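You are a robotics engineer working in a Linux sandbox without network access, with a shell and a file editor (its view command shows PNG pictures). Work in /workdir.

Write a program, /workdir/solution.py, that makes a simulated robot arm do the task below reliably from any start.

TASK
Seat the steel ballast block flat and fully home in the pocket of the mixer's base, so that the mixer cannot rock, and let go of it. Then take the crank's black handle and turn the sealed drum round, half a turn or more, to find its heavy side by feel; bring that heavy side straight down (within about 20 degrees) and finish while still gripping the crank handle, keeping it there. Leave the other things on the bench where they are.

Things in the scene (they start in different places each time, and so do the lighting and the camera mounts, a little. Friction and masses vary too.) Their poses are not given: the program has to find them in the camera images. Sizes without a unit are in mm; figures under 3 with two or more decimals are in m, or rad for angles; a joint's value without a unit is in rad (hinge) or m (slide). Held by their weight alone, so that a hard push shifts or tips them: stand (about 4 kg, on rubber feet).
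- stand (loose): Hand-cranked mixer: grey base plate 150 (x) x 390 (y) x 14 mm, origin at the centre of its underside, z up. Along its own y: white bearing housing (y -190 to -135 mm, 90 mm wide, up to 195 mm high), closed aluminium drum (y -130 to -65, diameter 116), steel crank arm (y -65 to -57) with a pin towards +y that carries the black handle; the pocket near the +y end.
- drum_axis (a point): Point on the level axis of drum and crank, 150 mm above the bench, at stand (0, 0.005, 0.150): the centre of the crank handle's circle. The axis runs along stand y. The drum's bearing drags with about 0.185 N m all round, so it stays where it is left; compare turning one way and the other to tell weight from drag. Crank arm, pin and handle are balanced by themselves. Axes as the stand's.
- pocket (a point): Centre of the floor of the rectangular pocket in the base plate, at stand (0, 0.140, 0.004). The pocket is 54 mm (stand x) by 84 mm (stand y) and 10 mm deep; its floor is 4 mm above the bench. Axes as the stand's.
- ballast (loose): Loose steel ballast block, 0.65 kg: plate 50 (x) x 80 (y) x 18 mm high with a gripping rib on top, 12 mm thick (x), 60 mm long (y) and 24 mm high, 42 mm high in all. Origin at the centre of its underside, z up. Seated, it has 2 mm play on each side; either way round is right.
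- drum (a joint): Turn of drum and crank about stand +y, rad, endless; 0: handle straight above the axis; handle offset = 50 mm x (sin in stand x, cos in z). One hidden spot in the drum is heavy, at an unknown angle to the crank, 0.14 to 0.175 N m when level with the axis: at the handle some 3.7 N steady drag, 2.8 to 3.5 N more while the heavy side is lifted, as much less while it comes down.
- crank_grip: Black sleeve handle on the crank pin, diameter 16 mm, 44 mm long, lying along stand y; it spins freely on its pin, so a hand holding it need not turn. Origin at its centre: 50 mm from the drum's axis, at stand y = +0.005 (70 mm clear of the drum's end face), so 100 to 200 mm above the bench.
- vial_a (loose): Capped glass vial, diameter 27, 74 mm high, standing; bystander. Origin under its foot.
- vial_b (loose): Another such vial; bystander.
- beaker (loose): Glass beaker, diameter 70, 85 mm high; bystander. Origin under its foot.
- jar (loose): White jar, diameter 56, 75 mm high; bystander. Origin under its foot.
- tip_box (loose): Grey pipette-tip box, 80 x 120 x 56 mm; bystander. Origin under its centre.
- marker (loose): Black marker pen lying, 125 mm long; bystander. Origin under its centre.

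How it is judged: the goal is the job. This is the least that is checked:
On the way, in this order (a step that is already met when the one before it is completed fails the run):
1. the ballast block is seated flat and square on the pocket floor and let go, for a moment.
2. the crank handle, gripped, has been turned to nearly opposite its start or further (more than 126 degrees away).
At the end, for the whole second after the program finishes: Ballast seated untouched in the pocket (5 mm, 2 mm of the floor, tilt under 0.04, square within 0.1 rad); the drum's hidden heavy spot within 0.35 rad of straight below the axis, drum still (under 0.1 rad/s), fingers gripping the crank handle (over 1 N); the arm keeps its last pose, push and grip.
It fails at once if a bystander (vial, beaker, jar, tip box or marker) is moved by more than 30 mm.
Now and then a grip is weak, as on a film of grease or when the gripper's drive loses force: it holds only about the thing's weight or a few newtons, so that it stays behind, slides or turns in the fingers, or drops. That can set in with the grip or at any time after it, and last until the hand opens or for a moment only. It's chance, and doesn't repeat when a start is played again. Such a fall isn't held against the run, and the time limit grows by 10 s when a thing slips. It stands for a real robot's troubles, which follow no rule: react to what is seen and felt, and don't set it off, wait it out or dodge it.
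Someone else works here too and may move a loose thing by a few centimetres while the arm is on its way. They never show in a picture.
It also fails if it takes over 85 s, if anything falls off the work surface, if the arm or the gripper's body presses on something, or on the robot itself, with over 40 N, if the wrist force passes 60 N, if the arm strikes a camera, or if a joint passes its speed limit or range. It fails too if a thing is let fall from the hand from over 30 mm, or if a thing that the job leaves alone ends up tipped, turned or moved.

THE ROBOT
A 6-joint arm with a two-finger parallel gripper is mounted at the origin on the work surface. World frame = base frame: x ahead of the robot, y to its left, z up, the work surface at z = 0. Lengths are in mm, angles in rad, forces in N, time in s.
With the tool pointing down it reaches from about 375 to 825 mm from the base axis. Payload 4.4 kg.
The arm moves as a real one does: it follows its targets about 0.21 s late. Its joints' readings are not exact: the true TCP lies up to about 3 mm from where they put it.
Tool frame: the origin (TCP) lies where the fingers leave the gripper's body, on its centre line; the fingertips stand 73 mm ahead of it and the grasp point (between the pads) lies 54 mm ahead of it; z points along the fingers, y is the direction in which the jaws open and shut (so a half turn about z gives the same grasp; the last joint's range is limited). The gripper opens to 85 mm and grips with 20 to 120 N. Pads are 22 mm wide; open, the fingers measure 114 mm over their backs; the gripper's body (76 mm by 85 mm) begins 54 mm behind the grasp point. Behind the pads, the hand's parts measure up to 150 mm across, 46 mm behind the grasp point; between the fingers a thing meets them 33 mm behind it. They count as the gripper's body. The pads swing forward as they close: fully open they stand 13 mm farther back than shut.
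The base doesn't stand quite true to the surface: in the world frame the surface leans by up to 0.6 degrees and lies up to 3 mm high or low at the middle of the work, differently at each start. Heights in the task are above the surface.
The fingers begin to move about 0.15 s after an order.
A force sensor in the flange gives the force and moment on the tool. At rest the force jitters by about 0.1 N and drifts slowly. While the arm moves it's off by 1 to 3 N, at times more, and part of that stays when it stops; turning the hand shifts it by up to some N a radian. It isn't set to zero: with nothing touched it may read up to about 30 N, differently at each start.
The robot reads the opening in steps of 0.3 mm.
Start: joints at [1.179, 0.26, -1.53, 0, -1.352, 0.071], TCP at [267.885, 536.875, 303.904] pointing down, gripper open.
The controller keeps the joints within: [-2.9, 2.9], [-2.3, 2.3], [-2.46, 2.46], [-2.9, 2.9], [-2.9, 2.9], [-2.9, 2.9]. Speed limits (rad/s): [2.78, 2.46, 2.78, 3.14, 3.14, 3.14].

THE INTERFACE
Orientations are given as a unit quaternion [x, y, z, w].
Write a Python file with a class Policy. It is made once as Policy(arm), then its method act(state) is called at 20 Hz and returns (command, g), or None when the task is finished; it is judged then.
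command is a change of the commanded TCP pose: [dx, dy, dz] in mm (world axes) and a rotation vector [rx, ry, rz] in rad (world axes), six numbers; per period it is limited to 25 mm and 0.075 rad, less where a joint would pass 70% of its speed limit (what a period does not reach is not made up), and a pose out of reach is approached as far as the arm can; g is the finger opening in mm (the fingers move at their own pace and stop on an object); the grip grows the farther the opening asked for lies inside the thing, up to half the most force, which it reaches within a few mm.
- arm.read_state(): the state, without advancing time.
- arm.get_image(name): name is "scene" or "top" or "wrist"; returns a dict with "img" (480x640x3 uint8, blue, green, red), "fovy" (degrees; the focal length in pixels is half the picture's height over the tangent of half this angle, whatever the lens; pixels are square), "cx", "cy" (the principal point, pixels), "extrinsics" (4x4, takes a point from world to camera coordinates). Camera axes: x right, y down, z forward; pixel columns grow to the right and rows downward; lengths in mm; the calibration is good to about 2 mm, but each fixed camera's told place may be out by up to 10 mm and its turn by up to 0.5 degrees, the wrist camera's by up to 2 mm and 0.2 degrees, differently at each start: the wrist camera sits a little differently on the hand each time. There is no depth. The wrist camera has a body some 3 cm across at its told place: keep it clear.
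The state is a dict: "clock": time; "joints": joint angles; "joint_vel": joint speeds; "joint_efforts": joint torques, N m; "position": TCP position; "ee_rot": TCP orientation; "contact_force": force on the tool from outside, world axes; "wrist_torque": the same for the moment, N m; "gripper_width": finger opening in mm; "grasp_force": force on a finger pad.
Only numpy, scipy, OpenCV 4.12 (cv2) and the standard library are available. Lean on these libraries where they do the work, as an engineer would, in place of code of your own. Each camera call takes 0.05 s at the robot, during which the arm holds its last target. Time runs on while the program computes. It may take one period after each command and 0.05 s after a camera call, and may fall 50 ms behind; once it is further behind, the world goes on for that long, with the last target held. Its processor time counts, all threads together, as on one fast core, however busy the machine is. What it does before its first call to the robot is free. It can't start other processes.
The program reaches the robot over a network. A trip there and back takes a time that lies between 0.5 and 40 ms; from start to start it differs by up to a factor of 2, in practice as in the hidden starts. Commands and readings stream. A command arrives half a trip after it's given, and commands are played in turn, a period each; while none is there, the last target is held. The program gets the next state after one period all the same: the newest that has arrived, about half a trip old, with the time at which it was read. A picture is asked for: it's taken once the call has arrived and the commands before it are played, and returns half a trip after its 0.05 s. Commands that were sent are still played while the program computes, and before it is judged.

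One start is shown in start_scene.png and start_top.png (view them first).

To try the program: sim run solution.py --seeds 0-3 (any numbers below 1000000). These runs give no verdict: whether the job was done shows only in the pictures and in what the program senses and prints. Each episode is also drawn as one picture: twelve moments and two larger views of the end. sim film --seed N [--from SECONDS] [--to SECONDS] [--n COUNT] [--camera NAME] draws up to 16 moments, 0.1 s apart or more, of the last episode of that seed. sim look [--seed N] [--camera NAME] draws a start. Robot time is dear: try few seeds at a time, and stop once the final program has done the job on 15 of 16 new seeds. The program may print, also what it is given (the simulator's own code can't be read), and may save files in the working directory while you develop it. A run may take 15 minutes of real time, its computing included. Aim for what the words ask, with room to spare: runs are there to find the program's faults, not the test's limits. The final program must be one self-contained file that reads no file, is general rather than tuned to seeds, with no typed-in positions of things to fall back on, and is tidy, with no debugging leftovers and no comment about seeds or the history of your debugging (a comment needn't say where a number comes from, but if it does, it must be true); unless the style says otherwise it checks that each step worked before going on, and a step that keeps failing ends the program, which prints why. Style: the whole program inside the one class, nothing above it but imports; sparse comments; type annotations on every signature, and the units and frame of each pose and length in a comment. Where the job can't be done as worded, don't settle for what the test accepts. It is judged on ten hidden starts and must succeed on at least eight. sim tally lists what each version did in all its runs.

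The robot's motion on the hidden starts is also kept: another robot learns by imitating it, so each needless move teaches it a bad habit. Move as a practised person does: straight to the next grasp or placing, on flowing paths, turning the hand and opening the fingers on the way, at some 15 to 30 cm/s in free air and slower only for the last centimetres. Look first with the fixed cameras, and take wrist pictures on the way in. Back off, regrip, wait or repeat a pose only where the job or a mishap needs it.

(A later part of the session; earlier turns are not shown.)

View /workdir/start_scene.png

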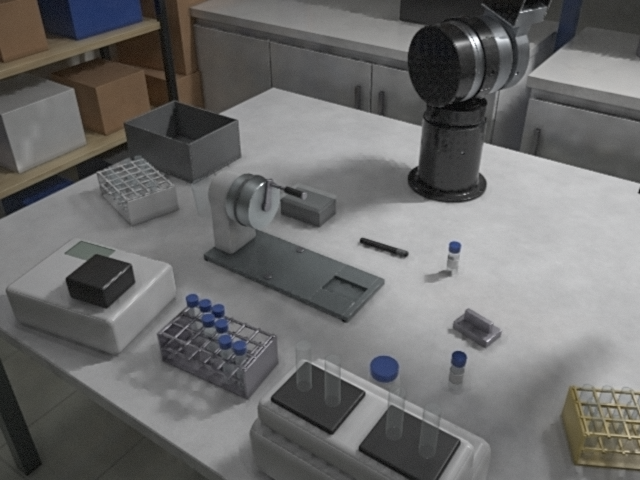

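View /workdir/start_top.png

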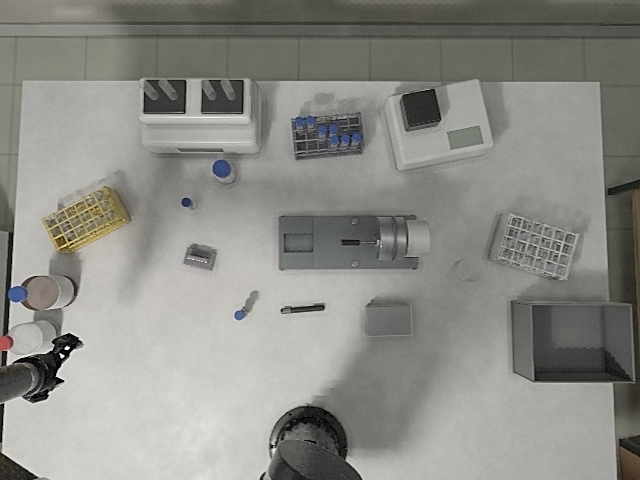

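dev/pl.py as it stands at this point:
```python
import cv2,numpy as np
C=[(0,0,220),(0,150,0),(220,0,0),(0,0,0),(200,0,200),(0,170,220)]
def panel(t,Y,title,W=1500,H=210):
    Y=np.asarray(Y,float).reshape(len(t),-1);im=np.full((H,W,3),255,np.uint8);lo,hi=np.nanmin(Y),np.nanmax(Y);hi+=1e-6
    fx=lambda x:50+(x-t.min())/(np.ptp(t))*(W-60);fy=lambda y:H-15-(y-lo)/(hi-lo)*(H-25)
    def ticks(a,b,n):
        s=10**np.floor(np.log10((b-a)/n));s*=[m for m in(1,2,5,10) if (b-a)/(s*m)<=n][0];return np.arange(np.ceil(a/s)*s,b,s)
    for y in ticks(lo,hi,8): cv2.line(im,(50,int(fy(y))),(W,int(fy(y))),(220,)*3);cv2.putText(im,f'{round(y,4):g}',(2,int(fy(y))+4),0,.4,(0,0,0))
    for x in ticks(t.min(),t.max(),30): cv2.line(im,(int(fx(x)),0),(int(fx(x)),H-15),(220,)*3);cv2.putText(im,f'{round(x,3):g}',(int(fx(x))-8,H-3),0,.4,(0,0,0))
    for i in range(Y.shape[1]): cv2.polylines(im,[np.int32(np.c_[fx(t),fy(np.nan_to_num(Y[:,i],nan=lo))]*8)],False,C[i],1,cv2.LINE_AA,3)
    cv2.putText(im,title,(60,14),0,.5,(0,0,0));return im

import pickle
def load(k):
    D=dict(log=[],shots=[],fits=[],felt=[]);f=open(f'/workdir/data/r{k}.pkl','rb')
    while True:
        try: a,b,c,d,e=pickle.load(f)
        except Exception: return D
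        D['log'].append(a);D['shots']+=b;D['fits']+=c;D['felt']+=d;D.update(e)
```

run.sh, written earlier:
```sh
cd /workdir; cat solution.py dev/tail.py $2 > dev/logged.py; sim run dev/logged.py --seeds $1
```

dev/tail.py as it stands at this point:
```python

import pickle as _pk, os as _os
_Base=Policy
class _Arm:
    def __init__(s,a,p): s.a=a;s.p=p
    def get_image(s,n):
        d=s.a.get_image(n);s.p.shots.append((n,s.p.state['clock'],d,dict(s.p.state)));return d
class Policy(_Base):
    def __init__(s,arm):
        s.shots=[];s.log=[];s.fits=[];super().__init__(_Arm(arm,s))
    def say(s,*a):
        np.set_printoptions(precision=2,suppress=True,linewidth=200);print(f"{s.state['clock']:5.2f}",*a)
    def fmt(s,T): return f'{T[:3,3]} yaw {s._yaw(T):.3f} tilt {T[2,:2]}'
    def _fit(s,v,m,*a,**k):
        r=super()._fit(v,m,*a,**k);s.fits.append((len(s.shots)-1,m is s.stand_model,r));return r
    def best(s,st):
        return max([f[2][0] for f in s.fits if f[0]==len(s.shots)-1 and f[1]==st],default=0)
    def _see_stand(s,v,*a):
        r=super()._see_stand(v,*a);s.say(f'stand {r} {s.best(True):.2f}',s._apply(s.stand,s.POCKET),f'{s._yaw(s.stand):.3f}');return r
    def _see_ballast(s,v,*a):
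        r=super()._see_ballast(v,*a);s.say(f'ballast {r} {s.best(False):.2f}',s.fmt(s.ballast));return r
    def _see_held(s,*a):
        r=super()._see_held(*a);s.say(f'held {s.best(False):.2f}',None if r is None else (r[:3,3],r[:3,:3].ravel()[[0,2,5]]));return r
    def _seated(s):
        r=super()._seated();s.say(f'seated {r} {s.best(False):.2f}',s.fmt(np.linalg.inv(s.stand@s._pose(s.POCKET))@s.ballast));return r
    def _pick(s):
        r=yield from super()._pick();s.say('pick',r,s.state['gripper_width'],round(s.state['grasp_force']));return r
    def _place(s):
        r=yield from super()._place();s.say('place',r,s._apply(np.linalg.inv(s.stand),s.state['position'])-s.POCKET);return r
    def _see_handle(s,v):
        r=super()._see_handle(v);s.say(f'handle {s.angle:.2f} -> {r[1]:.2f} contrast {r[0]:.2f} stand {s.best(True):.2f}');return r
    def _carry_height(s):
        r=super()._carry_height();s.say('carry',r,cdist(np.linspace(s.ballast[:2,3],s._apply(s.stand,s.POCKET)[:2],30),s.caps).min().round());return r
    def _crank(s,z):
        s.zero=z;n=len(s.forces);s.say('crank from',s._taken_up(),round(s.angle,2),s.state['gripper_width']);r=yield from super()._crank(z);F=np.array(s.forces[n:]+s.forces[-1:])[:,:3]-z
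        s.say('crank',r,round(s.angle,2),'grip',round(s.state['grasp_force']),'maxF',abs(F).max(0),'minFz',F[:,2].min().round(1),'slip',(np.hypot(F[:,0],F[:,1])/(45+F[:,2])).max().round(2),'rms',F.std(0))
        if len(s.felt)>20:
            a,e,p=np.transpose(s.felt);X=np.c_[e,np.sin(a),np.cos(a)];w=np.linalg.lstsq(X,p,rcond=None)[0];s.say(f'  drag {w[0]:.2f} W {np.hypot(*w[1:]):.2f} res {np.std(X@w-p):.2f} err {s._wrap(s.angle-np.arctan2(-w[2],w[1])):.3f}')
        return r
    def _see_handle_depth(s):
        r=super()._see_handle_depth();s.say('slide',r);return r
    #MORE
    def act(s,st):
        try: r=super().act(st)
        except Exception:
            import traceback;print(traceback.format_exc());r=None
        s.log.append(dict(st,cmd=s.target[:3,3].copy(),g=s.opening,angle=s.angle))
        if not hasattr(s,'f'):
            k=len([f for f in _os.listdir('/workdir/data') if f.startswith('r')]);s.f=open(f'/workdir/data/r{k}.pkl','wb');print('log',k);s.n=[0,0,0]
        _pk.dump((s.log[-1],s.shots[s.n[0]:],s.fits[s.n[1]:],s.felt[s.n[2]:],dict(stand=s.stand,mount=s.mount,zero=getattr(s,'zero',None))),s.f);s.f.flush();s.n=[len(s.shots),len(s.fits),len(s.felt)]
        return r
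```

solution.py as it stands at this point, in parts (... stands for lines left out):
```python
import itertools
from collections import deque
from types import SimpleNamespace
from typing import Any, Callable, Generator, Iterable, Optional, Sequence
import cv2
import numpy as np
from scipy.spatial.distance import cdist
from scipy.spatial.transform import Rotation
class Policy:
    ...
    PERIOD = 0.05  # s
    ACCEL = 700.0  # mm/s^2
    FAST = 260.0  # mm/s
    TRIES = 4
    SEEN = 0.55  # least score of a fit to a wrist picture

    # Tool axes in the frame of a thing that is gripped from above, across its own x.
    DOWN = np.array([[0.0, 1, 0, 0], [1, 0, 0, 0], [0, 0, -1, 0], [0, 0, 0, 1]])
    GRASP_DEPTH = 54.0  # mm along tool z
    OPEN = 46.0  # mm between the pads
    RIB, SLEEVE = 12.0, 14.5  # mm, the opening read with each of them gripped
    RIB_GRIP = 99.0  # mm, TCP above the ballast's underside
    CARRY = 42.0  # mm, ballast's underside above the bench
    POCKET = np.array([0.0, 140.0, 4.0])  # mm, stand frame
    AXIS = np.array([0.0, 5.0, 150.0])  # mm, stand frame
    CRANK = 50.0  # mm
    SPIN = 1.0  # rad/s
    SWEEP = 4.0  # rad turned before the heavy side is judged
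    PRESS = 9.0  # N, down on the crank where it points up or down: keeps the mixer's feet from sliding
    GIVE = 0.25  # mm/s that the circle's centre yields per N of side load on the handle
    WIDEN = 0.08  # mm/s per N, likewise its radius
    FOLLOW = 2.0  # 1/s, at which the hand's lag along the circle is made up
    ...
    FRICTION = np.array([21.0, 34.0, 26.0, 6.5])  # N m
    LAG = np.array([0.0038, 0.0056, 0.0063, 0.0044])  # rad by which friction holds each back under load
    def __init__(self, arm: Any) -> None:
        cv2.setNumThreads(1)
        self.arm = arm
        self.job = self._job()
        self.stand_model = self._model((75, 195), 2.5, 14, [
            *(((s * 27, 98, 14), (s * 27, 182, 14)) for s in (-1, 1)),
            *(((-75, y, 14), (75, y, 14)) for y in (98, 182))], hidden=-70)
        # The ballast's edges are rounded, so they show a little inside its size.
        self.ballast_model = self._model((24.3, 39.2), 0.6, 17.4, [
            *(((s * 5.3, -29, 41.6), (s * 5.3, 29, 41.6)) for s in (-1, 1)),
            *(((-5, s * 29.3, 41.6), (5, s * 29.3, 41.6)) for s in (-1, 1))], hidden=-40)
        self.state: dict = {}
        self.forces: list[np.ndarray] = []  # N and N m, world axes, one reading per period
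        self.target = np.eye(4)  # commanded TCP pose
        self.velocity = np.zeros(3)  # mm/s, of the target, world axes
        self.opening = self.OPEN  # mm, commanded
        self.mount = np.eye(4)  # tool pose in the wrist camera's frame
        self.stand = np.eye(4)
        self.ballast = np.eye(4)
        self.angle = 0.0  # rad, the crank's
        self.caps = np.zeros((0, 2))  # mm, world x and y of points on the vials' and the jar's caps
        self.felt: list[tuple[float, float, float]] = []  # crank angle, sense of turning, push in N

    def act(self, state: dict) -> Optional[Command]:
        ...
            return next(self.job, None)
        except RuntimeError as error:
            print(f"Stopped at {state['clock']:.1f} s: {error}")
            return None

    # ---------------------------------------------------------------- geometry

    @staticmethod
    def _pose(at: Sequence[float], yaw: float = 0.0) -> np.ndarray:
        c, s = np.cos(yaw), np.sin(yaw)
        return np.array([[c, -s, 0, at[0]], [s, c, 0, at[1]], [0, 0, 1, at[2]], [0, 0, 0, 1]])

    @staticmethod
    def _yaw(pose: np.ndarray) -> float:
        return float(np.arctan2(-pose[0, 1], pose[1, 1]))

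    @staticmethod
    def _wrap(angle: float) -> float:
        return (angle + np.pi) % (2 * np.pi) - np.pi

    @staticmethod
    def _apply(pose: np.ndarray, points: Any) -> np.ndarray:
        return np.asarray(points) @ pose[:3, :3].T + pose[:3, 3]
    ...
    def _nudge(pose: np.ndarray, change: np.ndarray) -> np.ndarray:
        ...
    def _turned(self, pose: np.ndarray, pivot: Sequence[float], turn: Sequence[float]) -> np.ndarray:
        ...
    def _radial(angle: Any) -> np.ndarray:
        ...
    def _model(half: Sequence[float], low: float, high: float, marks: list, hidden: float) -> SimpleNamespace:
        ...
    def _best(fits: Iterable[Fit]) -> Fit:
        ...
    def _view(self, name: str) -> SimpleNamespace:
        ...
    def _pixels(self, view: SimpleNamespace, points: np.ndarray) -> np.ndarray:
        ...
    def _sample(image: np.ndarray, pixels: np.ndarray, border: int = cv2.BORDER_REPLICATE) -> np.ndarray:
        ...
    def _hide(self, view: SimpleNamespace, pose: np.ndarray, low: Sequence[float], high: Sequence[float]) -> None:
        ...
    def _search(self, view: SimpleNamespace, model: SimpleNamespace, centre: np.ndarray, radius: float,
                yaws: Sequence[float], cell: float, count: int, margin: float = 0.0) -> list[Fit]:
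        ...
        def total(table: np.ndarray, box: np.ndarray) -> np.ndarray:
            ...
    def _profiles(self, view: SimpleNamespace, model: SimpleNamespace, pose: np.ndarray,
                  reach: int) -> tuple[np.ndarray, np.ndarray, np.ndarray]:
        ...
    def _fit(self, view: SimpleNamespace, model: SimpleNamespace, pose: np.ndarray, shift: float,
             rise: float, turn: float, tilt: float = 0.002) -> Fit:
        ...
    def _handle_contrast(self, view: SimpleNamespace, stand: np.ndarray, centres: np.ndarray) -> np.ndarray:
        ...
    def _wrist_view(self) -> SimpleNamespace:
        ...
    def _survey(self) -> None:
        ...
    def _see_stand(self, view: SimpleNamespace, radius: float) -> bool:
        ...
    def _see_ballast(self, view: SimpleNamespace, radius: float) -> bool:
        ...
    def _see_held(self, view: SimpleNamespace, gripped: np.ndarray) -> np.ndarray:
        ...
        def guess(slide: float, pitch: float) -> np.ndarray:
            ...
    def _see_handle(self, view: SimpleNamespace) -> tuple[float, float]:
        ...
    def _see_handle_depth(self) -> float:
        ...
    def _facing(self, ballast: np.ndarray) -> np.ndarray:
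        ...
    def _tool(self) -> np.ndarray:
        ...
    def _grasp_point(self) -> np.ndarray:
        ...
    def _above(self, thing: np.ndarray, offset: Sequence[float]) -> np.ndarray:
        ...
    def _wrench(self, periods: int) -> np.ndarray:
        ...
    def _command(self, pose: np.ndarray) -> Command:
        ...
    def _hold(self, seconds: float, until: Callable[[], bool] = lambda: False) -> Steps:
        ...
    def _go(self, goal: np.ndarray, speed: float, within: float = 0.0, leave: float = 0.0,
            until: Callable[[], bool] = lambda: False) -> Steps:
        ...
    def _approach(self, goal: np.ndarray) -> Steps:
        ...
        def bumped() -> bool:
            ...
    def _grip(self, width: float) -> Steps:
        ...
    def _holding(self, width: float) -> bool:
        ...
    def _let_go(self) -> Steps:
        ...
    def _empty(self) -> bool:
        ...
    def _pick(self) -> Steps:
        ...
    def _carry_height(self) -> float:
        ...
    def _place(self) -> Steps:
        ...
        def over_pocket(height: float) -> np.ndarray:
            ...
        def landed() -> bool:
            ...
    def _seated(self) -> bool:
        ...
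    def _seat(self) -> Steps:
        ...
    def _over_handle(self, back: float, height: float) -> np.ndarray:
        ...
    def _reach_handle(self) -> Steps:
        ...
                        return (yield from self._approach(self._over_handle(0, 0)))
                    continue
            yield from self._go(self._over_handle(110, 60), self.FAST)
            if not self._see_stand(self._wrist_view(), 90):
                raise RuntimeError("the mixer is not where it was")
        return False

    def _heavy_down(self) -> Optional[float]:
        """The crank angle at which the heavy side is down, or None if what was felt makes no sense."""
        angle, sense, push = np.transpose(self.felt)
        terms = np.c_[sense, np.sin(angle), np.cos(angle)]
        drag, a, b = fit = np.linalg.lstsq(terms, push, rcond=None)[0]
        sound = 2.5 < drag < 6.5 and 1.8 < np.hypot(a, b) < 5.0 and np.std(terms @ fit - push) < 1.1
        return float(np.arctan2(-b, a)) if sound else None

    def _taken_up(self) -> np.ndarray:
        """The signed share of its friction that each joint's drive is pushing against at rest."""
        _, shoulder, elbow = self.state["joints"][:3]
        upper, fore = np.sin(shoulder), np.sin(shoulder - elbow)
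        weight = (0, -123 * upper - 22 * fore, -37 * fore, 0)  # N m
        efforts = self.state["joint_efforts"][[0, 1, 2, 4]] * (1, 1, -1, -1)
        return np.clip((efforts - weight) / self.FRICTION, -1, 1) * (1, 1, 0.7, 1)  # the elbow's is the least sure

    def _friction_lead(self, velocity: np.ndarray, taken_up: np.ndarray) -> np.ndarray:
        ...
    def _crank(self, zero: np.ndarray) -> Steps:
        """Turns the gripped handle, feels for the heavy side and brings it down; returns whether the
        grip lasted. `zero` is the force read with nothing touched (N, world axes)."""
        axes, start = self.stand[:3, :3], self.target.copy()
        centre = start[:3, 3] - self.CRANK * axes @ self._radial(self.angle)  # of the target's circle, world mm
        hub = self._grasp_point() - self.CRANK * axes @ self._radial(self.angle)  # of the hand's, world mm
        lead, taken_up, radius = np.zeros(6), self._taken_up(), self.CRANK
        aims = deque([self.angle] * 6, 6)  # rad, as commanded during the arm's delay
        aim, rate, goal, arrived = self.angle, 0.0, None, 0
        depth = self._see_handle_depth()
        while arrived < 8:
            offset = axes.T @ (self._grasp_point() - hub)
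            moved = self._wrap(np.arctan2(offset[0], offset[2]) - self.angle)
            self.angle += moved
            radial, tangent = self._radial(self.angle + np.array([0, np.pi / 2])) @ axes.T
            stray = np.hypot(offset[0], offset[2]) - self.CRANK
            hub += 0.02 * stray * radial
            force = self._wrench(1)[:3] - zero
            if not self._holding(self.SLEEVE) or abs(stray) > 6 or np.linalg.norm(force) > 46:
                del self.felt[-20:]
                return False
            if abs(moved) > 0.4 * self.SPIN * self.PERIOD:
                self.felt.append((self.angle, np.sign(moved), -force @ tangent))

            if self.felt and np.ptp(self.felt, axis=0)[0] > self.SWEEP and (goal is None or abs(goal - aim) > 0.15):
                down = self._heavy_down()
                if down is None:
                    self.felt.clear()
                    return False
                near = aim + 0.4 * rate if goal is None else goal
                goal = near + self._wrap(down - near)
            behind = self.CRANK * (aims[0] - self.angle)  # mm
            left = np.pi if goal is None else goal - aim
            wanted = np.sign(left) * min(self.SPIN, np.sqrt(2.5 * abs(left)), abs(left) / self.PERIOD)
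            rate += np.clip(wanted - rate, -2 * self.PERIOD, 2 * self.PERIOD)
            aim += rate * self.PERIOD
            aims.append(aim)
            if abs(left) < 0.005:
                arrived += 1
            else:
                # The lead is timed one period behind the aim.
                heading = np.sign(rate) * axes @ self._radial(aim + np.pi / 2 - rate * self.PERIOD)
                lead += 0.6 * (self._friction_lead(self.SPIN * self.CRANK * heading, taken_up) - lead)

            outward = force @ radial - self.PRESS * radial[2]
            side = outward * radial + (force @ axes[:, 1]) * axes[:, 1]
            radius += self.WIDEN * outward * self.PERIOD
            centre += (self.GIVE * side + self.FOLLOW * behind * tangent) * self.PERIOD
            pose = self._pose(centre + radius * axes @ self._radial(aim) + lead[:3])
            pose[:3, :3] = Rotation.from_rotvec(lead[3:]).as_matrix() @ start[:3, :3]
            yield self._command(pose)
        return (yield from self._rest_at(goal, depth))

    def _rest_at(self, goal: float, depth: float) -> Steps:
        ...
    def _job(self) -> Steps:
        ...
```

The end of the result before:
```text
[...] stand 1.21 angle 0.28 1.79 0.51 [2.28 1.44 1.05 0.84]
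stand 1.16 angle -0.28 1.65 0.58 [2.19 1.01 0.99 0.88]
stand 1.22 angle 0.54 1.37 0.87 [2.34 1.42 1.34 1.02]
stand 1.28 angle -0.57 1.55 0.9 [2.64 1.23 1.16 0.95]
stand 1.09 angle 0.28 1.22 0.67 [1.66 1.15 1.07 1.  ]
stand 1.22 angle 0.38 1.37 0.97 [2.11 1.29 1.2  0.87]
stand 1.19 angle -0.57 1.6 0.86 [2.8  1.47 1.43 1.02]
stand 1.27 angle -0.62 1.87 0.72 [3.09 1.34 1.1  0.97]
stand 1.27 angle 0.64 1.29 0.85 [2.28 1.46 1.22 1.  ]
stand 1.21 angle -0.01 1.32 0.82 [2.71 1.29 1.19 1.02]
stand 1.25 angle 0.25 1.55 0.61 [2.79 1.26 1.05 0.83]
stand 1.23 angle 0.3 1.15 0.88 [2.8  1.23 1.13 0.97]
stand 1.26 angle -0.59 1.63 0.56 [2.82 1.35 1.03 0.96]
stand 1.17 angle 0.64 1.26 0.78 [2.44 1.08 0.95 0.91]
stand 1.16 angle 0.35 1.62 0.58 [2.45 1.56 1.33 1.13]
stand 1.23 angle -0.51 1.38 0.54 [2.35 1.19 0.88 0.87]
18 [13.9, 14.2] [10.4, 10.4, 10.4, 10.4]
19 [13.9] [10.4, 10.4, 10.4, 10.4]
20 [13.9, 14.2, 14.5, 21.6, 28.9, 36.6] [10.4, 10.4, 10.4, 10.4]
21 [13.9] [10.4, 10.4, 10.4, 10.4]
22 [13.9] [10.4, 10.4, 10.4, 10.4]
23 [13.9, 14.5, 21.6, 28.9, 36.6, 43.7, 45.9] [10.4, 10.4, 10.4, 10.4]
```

```bash
cd /workdir && sed -i 's/RIB, SLEEVE = 12.0, 14.5 /RIB, SLEEVE = 10.5, 14.0 /' solution.py && cat > dev/mA.py <<'E'

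_L=Policy
class Policy(_L):
    slip=0;cranks=0
    def _survey(s):
        super()._survey();s.stand=s.stand@s._pose((24,-22,0),0.08)
    def _carry_height(s): super()._carry_height();return 112
    def _crank(s,z):
        s.cranks+=1;s.slip=s.cranks==1;r=yield from super()._crank(z);s.slip=0;return r
    def act(s,st):
        if s.slip: st=dict(st,grasp_force=60)
        r=super().act(st)
        if s.slip and r is not None: return r[0],15.9
        return r
E
cat > dev/mB.py <<'E'

_L=Policy
class Policy(_L):
    CARRY=28.0;drop=0;n_place=0
    def _place(s):
        s.n_place+=1;s.on=True;r=yield from super()._place();s.on=False;return r
    def act(s,st):
        r=super().act(st)
        if s.n_place==1 and s.on and r is not None:
            if not s.drop and np.linalg.norm(np.array(st['position'][:2])-s._apply(s.stand,s.POCKET)[:2])<DROP_AT: s.drop=st['clock'];s.say('DROP')
            if s.drop and st['clock']<s.drop+0.26: return r[0],20.0
        return r
DROP_AT=95
E
bash dev/run.sh 30-30 dev/mA.py; bash dev/run.sh 31-31 dev/mB.py
```

```text
seed 30: ran (32.9 s, 0.21 s of it while the program computed)
  peaks (forces smoothed over 0.04 s; joint_speed as a share of its limit): {'wrist_N': 37.5, 'joint_speed': 0.33}
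  printed:
    log 24
     1.81 ballast True 0.73 [514.2250844  353.61824804  -8.44220831] yaw -0.530 tilt [ 0.00039366 -0.00051214]
     2.40 ballast True 0.87 [513.54 356.41  -5.83] yaw -0.536 tilt [ 0. -0.]
     3.64 pick True 10.647 61
     3.64 carry 42.0 133.0
     5.84 held 0.92 (array([  0.7 ,  -0.22, 100.39]), array([ 0.01, -0.  , -0.  ]))
     5.84 stand True 0.79 [549.13  55.     2.51] 0.054
     6.73 held 0.77 (array([  0.32,  -0.22, 100.42]), array([ 0.01, -0.  , -0.  ]))
     6.73 stand True 0.79 [549.12  59.13   1.03] 0.049
     9.82 place True [ 0.11 -0.02 97.37]
    10.88 stand True 0.78 [549.18  57.55   4.76] 0.050
    10.88 seated True 0.91 [-0.24  1.84  2.02] yaw -0.000 tilt [ 0. -0.]
    11.62 handle -0.17 -> -0.13 contrast 0.96 stand 0.92
    13.06 crank from [-0.09  0.14  0.7  -1.  ] -0.13 13.923000000000002
    13.06 slide 61.0
    17.16 crank False 3.38 grip 60 maxF [20.9  11.15 11.92] minFz -10.3 slip 0.47 rms [9.21 3.33 4.4 ]
    17.16   drag 14.55 W 14.76 res 1.86 err 0.978
    18.85 stand True 0.87 [510.24  56.18   1.02] 0.097
    19.69 handle 3.38 -> 2.97 contrast 0.72 stand 0.88
    19.98 handle 2.97 -> 2.96 contrast 1.00 stand 0.96
    21.38 crank from [ 0.22 -0.12  0.69 -0.93] 2.96 14.196
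    21.38 slide 60.0
    22.93 crank False 3.92 grip 59 maxF [ 8.81  4.18 15.87] minFz -3.5 slip 0.2 rms [2.99 1.6  5.3 ]
    23.52 handle 3.92 -> 4.11 contrast 0.90 stand 0.98
    25.07 crank from [ 0.99  0.27  0.69 -1.  ] 4.11 14.196
    25.07 slide 60.0
    31.41 slide 60.0
    31.56 crank True 9.06 grip 62 maxF [25.08 16.48 29.36] minFz -10.1 slip 0.47 rms [7.9  4.69 8.13]
    31.56   drag 4.24 W 3.01 res 0.43 err -0.002
seed 30 drawn, picture: /workdir/pics/film_40_30.png
1 run
seed 31: ran (24.32 s, 0.55 s of it while the program computed)
  peaks (forces smoothed over 0.04 s; joint_speed as a share of its limit): {'wrist_N': 23.63, 'joint_speed': 0.41}; upsets: ['ballast was moved 18 mm at 1.7 s']
  printed:
    log 25
     2.07 ballast True 0.99 [504.29602388 299.84696505  -1.48781755] yaw -0.451 tilt [1.11123857e-04 9.94785321e-05]
     2.61 ballast True 0.97 [503.68 301.11  -1.04] yaw -0.457 tilt [ 0. -0.]
     3.90 pick True 10.374 61
     3.90 carry 28.0 135.0
     5.45 held 0.75 (array([ 0.39,  0.82, 98.16]), array([ 0.01, -0.  , -0.  ]))
     5.45 stand True 0.80 [612.95  10.4    5.53] -0.030
     5.45 DROP
     5.95 held 0.68 (array([  9.57,  -0.96, 114.9 ]), array([ 0.02, -0.24,  0.01]))
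     5.95 stand True 0.83 [614.19  10.19   4.6 ] -0.027
     6.14 place False [  1.45   2.79 126.48]
     6.74 stand True 0.77 [614.33  10.22   3.94] -0.024
     6.74 ballast True 0.76 [614.53  37.37  13.94] yaw 0.028 tilt [0.02 0.2 ]
     7.44 stand True 0.77 [614.    10.14   4.15] -0.023
     7.44 ballast True 0.77 [614.16  37.39  14.29] yaw 0.024 tilt [0.01 0.2 ]
     8.81 pick True 10.101 64
     8.81 carry 28.0 220.0
     9.16 held 0.76 (array([ 0.74,  1.23, 99.84]), array([ 0., -0.,  0.]))
     9.16 stand True 0.85 [613.85  10.51   4.56] -0.021
     9.56 held 0.86 (array([ 0.88,  1.11, 99.66]), array([ 0., -0., -0.]))
     9.56 stand True 0.86 [614.11  10.59   4.29] -0.023
    11.80 place True [ -1.19  -0.68 101.98]
    12.80 stand True 0.93 [614.33  10.6    4.79] -0.024
    12.80 seated True 1.07 [0.66 0.84 2.61] yaw 0.004 tilt [0. 0.]
    13.54 handle 0.62 -> 0.63 contrast 1.06 stand 0.85
    14.98 crank from [-0.98  0.52  0.69 -1.  ] 0.63 13.923000000000002
    14.98 slide 60.0
    22.83 slide 60.0
    22.98 crank True 3.87 grip 61 maxF [20.26 13.65 18.69] minFz -18.7 slip 0.47 rms [7.02 5.09 6.75]
    22.98   drag 4.37 W 3.09 res 0.43 err -0.003
seed 31 drawn, picture: /workdir/pics/film_41_31.png
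1 run
```

View /workdir/pics/film_40_30.png

```bash
cd /workdir && python3 dev/show.py 24 12.5 32; cat dev/show.py; ls pics | head -80
```

View /workdir/pics/p.png

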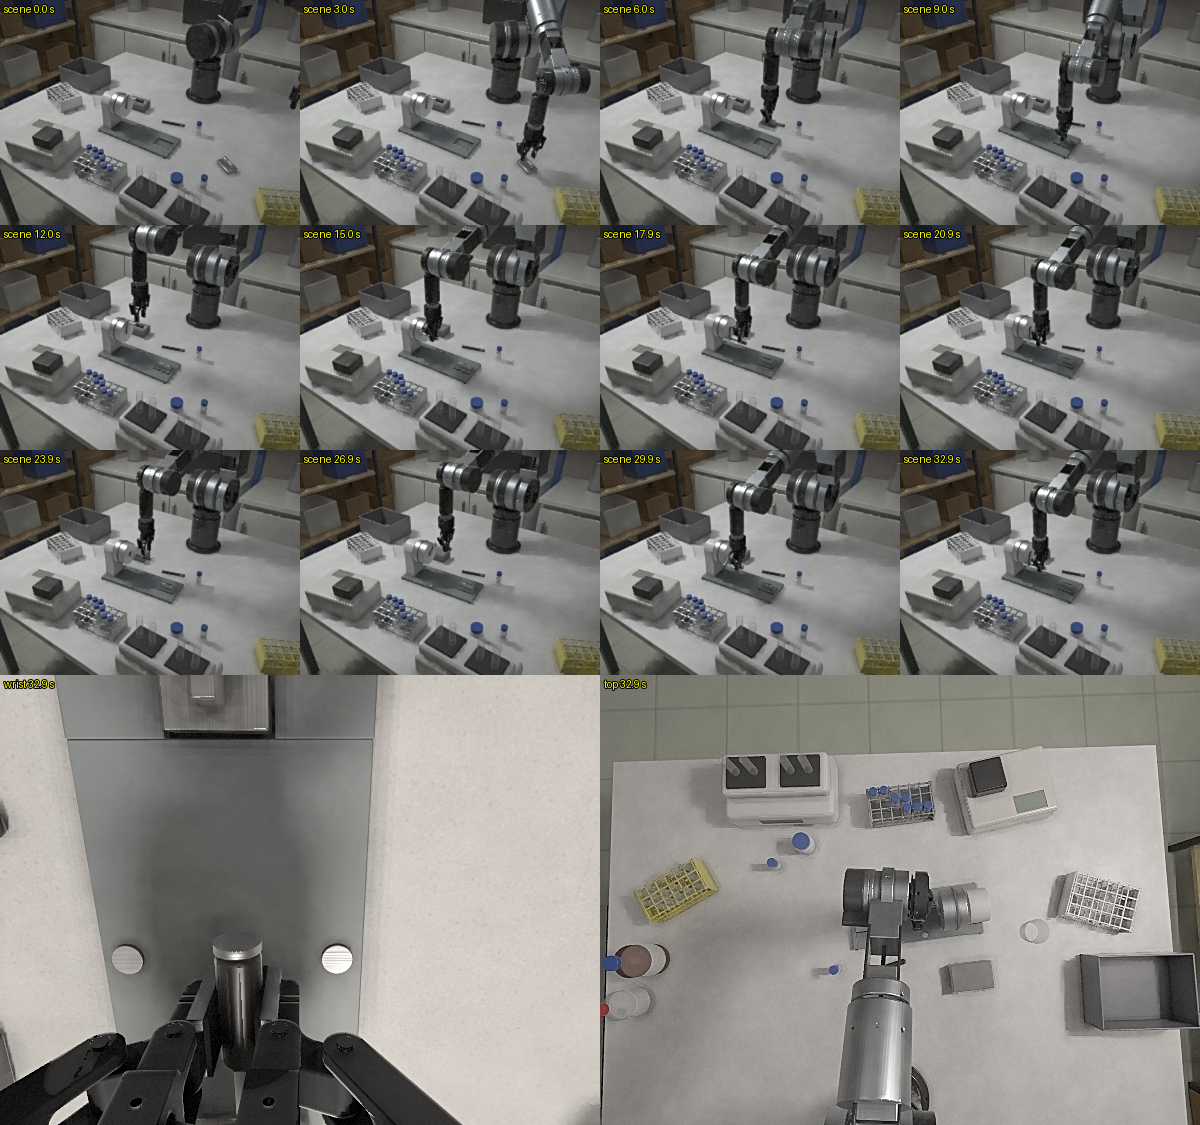

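```text
import pickle,sys;sys.path.insert(0,'dev')
from pl import *
from t2 import P,V,draw
k=sys.argv[1];D=load(k);L=D['log']
if len(sys.argv)>2: L=[l for l in L if float(sys.argv[2])<=l['clock']<=float(sys.argv[3])]
A=lambda n:np.array([l[n] for l in L]);t=A('clock')
cv2.imwrite('pics/p.png',np.vstack([panel(t,A('position')-A('position')[-1]*[1,1,0],'pos'),panel(t[1:],np.c_[np.linalg.norm(np.diff(A('position'),axis=0),axis=1)/np.diff(t)],'speed'),panel(t[5:],A('position')[5:]-np.stack([np.interp(t[5:]-.27,t,c) for c in A('cmd').T],1),'err'),panel(t,A('contact_force')-D['log'][0]['contact_force'],'F'),panel(t,A('wrist_torque')-D['log'][0]['wrist_torque'],'T'),panel(t,np.c_[A('gripper_width'),A('grasp_force'),A('g')],'grip')]))
I=[]
for i,(n,c,d,st) in enumerate(D['shots']):
    if i<3: continue
    v=V(d);o=d['img'].copy()
    for stand in (True,False):
        f=[x[2] for x in D['fits'] if x[0]==i and x[1]==stand]
        if f: draw(v,P.stand_model if stand else P.ballast_model,max(f,key=lambda x:x[0])[1],o)
    cv2.putText(o,f'{i} {c:.2f}',(5,20),0,.7,(0,255,255),2);I.append(o)
I=I[:12];I+=[I[0]*0]*(-len(I)%3);cv2.imwrite('pics/e.png',np.vstack([np.hstack(I[r:r+3]) for r in range(0,len(I),3)]))
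e.png
e0.png
e1.png
e10.png
e6.png
e8.png
film_14_3.png
film_14_4.png
film_15_4.png
film_16_4.png
film_17_3.png
film_18_4.png
film_19_5.png
film_20_6.png
film_21_6.png
film_25_10.png
film_25_7.png
film_25_8.png
film_25_9.png
film_29_10.png
film_29_7.png
film_29_8.png
film_29_9.png
film_30_10.png
film_31_10.png
film_32_9.png
film_33_9.png
film_39_20.png
film_39_21.png
film_39_22.png
film_39_23.png
film_39_24.png
film_39_25.png
film_40_30.png
film_41_31.png
look_1.png
m_scene0.png
m_scene1.png
m_top0.png
m_top1.png
p.png
p10.png
p11.png
part_0_5.png
r.png
w.png
z.png
```

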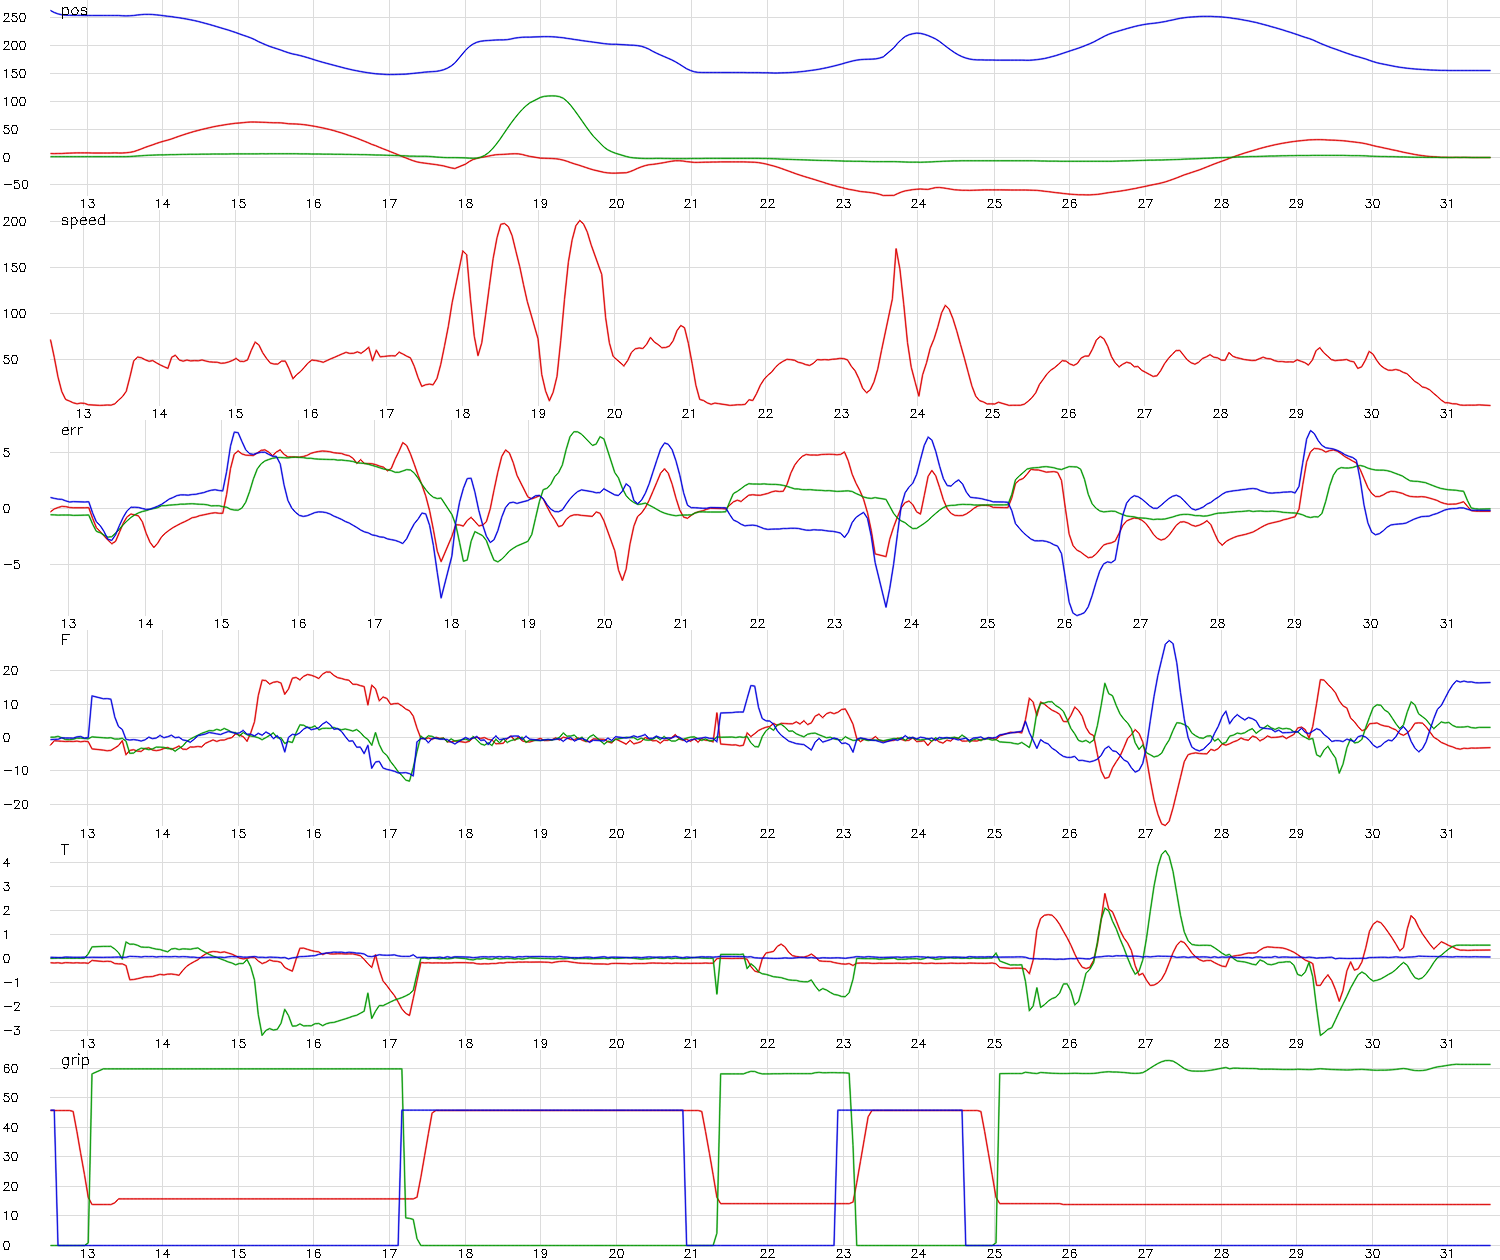

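```bash
cd /workdir && cat > dev/c6.py <<'E'
import sys;sys.path.insert(0,'dev')
from pl import *
from numpy.lib.stride_tricks import sliding_window_view as W
I=[]
for k in sys.argv[1:]:
    D=load(k);L=[l for l in D['log']];n=[i for i,l in enumerate(L) if l['g']==0 and 12<l['gripper_width']<17 and l['position'][2]>140][0];L=L[n:]
    F=np.array([l['contact_force'] for l in L])-D['zero'];F=F@D['stand'][:3,:3];a=np.array([l['angle'] for l in L]);t=np.array([l['clock'] for l in L])
    print(k,[abs(W(F[:,0],n).mean(1)).max().round(1) for n in (6,10,14,20)],[W(abs(F[:,0]),n).min(1).max().round(1) for n in (6,10,14,20)])
    I.append(panel(t,np.c_[F,a],str(k),1500,170))
cv2.imwrite('pics/p.png',np.vstack(I))
E
python3 dev/c6.py 18 19 20 21 22 23 24 25
```

View /workdir/pics/p.png

```text
18 [np.float64(11.9), np.float64(10.5), np.float64(10.0), np.float64(9.0)] [np.float64(9.2), np.float64(7.6), np.float64(7.2), np.float64(6.7)]
19 [np.float64(11.1), np.float64(10.7), np.float64(9.4), np.float64(7.4)] [np.float64(9.6), np.float64(8.4), np.float64(5.1), np.float64(5.0)]
20 [np.float64(11.3), np.float64(9.6), np.float64(8.9), np.float64(7.8)] [np.float64(8.9), np.float64(8.1), np.float64(6.2), np.float64(4.9)]
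21 [np.float64(14.4), np.float64(13.7), np.float64(12.8), np.float64(11.7)] [np.float64(12.7), np.float64(12.3), np.float64(10.3), np.float64(7.5)]
22 [np.float64(15.1), np.float64(13.3), np.float64(12.4), np.float64(11.9)] [np.float64(12.9), np.float64(11.5), np.float64(9.3), np.float64(9.1)]
23 [np.float64(20.1), np.float64(17.8), np.float64(15.5), np.float64(12.6)] [np.float64(17.2), np.float64(12.5), np.float64(8.5), np.float64(6.5)]
24 [np.float64(22.3), np.float64(20.1), np.float64(19.8), np.float64(19.1)] [np.float64(19.1), np.float64(19.1), np.float64(18.9), np.float64(16.5)]
25 [np.float64(16.8), np.float64(13.7), np.float64(10.8), np.float64(8.8)] [np.float64(13.8), np.float64(10.4), np.float64(5.9), np.float64(5.0)]
```

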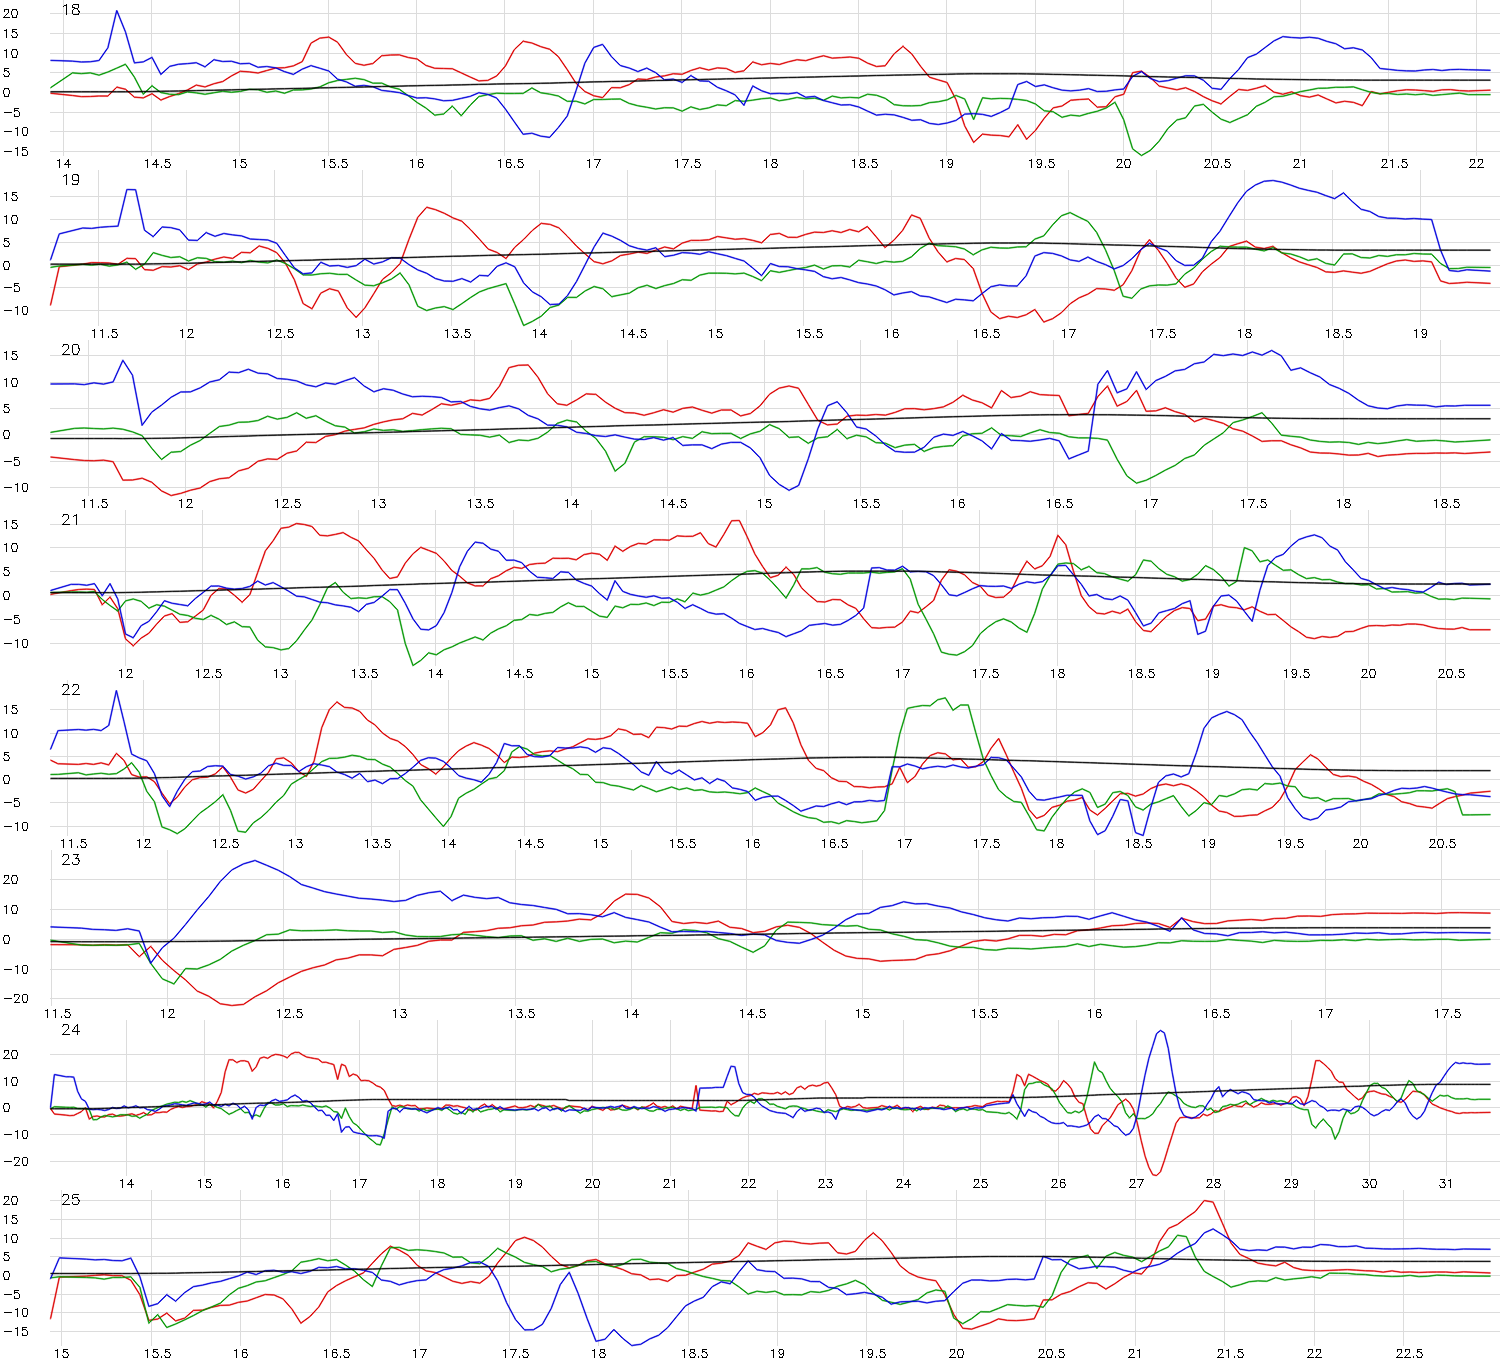

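```bash
cd /workdir && python3 - <<'E'
s=open('solution.py').read()
def R(a,b):
    global s
    assert s.count(a)==1,a
    s=s.replace(a,b)
R('''        self.felt: list[tuple[float, float, float]] = []  # crank angle, sense of turning, push in N
''','')
R('''    def _heavy_down(self) -> Optional[float]:
        """The crank angle at which the heavy side is down, or None if what was felt makes no sense."""
        angle, sense, push = np.transpose(self.felt)
''','''    @staticmethod
    def _heavy_down(felt: list[tuple[float, float, float]]) -> Optional[float]:
        """The crank angle at which the heavy side is down, or None if what was felt makes no sense.
        Each sample is a crank angle, the sense of turning and the push along the circle in N."""
        angle, sense, push = np.transpose(felt)
''')
R('''    def _taken_up(self)''','''    def _jammed(self, zero: np.ndarray) -> bool:
        """Whether the hand drags the mixer instead of turning the crank, as when the handle has slid."""
        forces = np.array(self.forces[-12:])[:, :3] - zero
        return np.abs(forces @ self.stand[:3, 0]).min() > 13.5 or np.linalg.norm(forces[-1]) > 46

    def _taken_up(self)''')
R("aim, rate, goal, arrived = self.angle, 0.0, None, 0","aim, rate, goal, arrived, felt = self.angle, 0.0, None, 0, []")
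R('''or np.linalg.norm(force) > 46:
                del self.felt[-20:]
''','''or self._jammed(zero):
''')
R("self._heavy_down()","self._heavy_down(felt)")
R("                    self.felt.clear()\n","")
s=s.replace("self.felt","felt")
open('solution.py','w').write(s)
t=open('dev/tail.py').read()
t=t.replace("s.shots=[];","s.felt=[];s.shots=[];").replace("    #MORE","    def _heavy_down(s,f):\n        s.felt=f;return super()._heavy_down(f)\n    #MORE").replace("s.zero=z;","s.zero=z;s.felt=[];")
open('dev/tail.py','w').write(t)
m=open('dev/mA.py').read()
m=m.replace("    def _survey(s):\n        super()._survey();s.stand=s.stand@s._pose((24,-22,0),0.08)\n    def _carry_height(s): super()._carry_height();return 112\n","")
open('dev/mC.py','w').write(m)
E
bash dev/run.sh 32-32 dev/mC.py
```

```text
seed 32: ran (28.87 s, 0.23 s of it while the program computed)
  peaks (forces smoothed over 0.04 s; joint_speed as a share of its limit): {'wrist_N': 27.84, 'joint_speed': 0.36}
  printed:
    log 26
     1.69 ballast True 0.62 [506.01568927 364.27238545  -5.26597825] yaw 0.228 tilt [-4.18688785e-05 -9.84717720e-05]
     2.27 ballast True 0.77 [503.2  367.27   2.13] yaw 0.258 tilt [ 0. -0.]
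     3.44 pick True 10.374 63
     3.44 carry 42.0 140.0
     4.97 held 0.89 (array([  1.34,  -0.4 , 100.26]), array([ 0.,  0., -0.]))
     4.97 stand False 0.31 [565.74  96.64   4.64] -0.105
     5.46 held 0.80 (array([  0.08,  -0.43, 106.78]), array([ 0.01, -0.  , -0.  ]))
     5.46 stand True 0.72 [564.96  79.41   5.96] -0.113
     8.88 place True [  0.66   0.31 104.06]
     9.88 stand True 0.57 [565.73  79.25   8.96] -0.116
     9.88 seated True 0.83 [0.19 1.5  0.09] yaw 0.002 tilt [0. 0.]
    10.61 handle 0.43 -> 0.48 contrast 0.81 stand 0.87
    11.99 crank from [-0.98  0.01  0.7  -0.97] 0.48 14.469000000000001
    11.99 slide 60.0
    14.12 crank False 2.05 grip 60 maxF [19.23  4.    5.45] minFz -3.9 slip 0.41 rms [9.32 1.49 1.61]
    15.80 stand True 0.80 [558.04  81.63   7.64] -0.095
    16.62 handle 2.05 -> 1.41 contrast 0.67 stand 0.93
    17.00 handle 1.41 -> 1.47 contrast 1.01 stand 0.99
    18.43 crank from [-0.91  0.43  0.7  -0.31] 1.47 14.469000000000001
    18.43 slide 58.0
    27.42 slide 57.0
    27.54 crank True 3.32 grip 61 maxF [16.68 16.81 17.44] minFz -14.3 slip 0.47 rms [6.64 5.21 6.84]
    27.54   drag 4.32 W 2.97 res 0.47 err 0.025
seed 32 drawn, picture: /workdir/pics/film_42_32.png
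1 run
```

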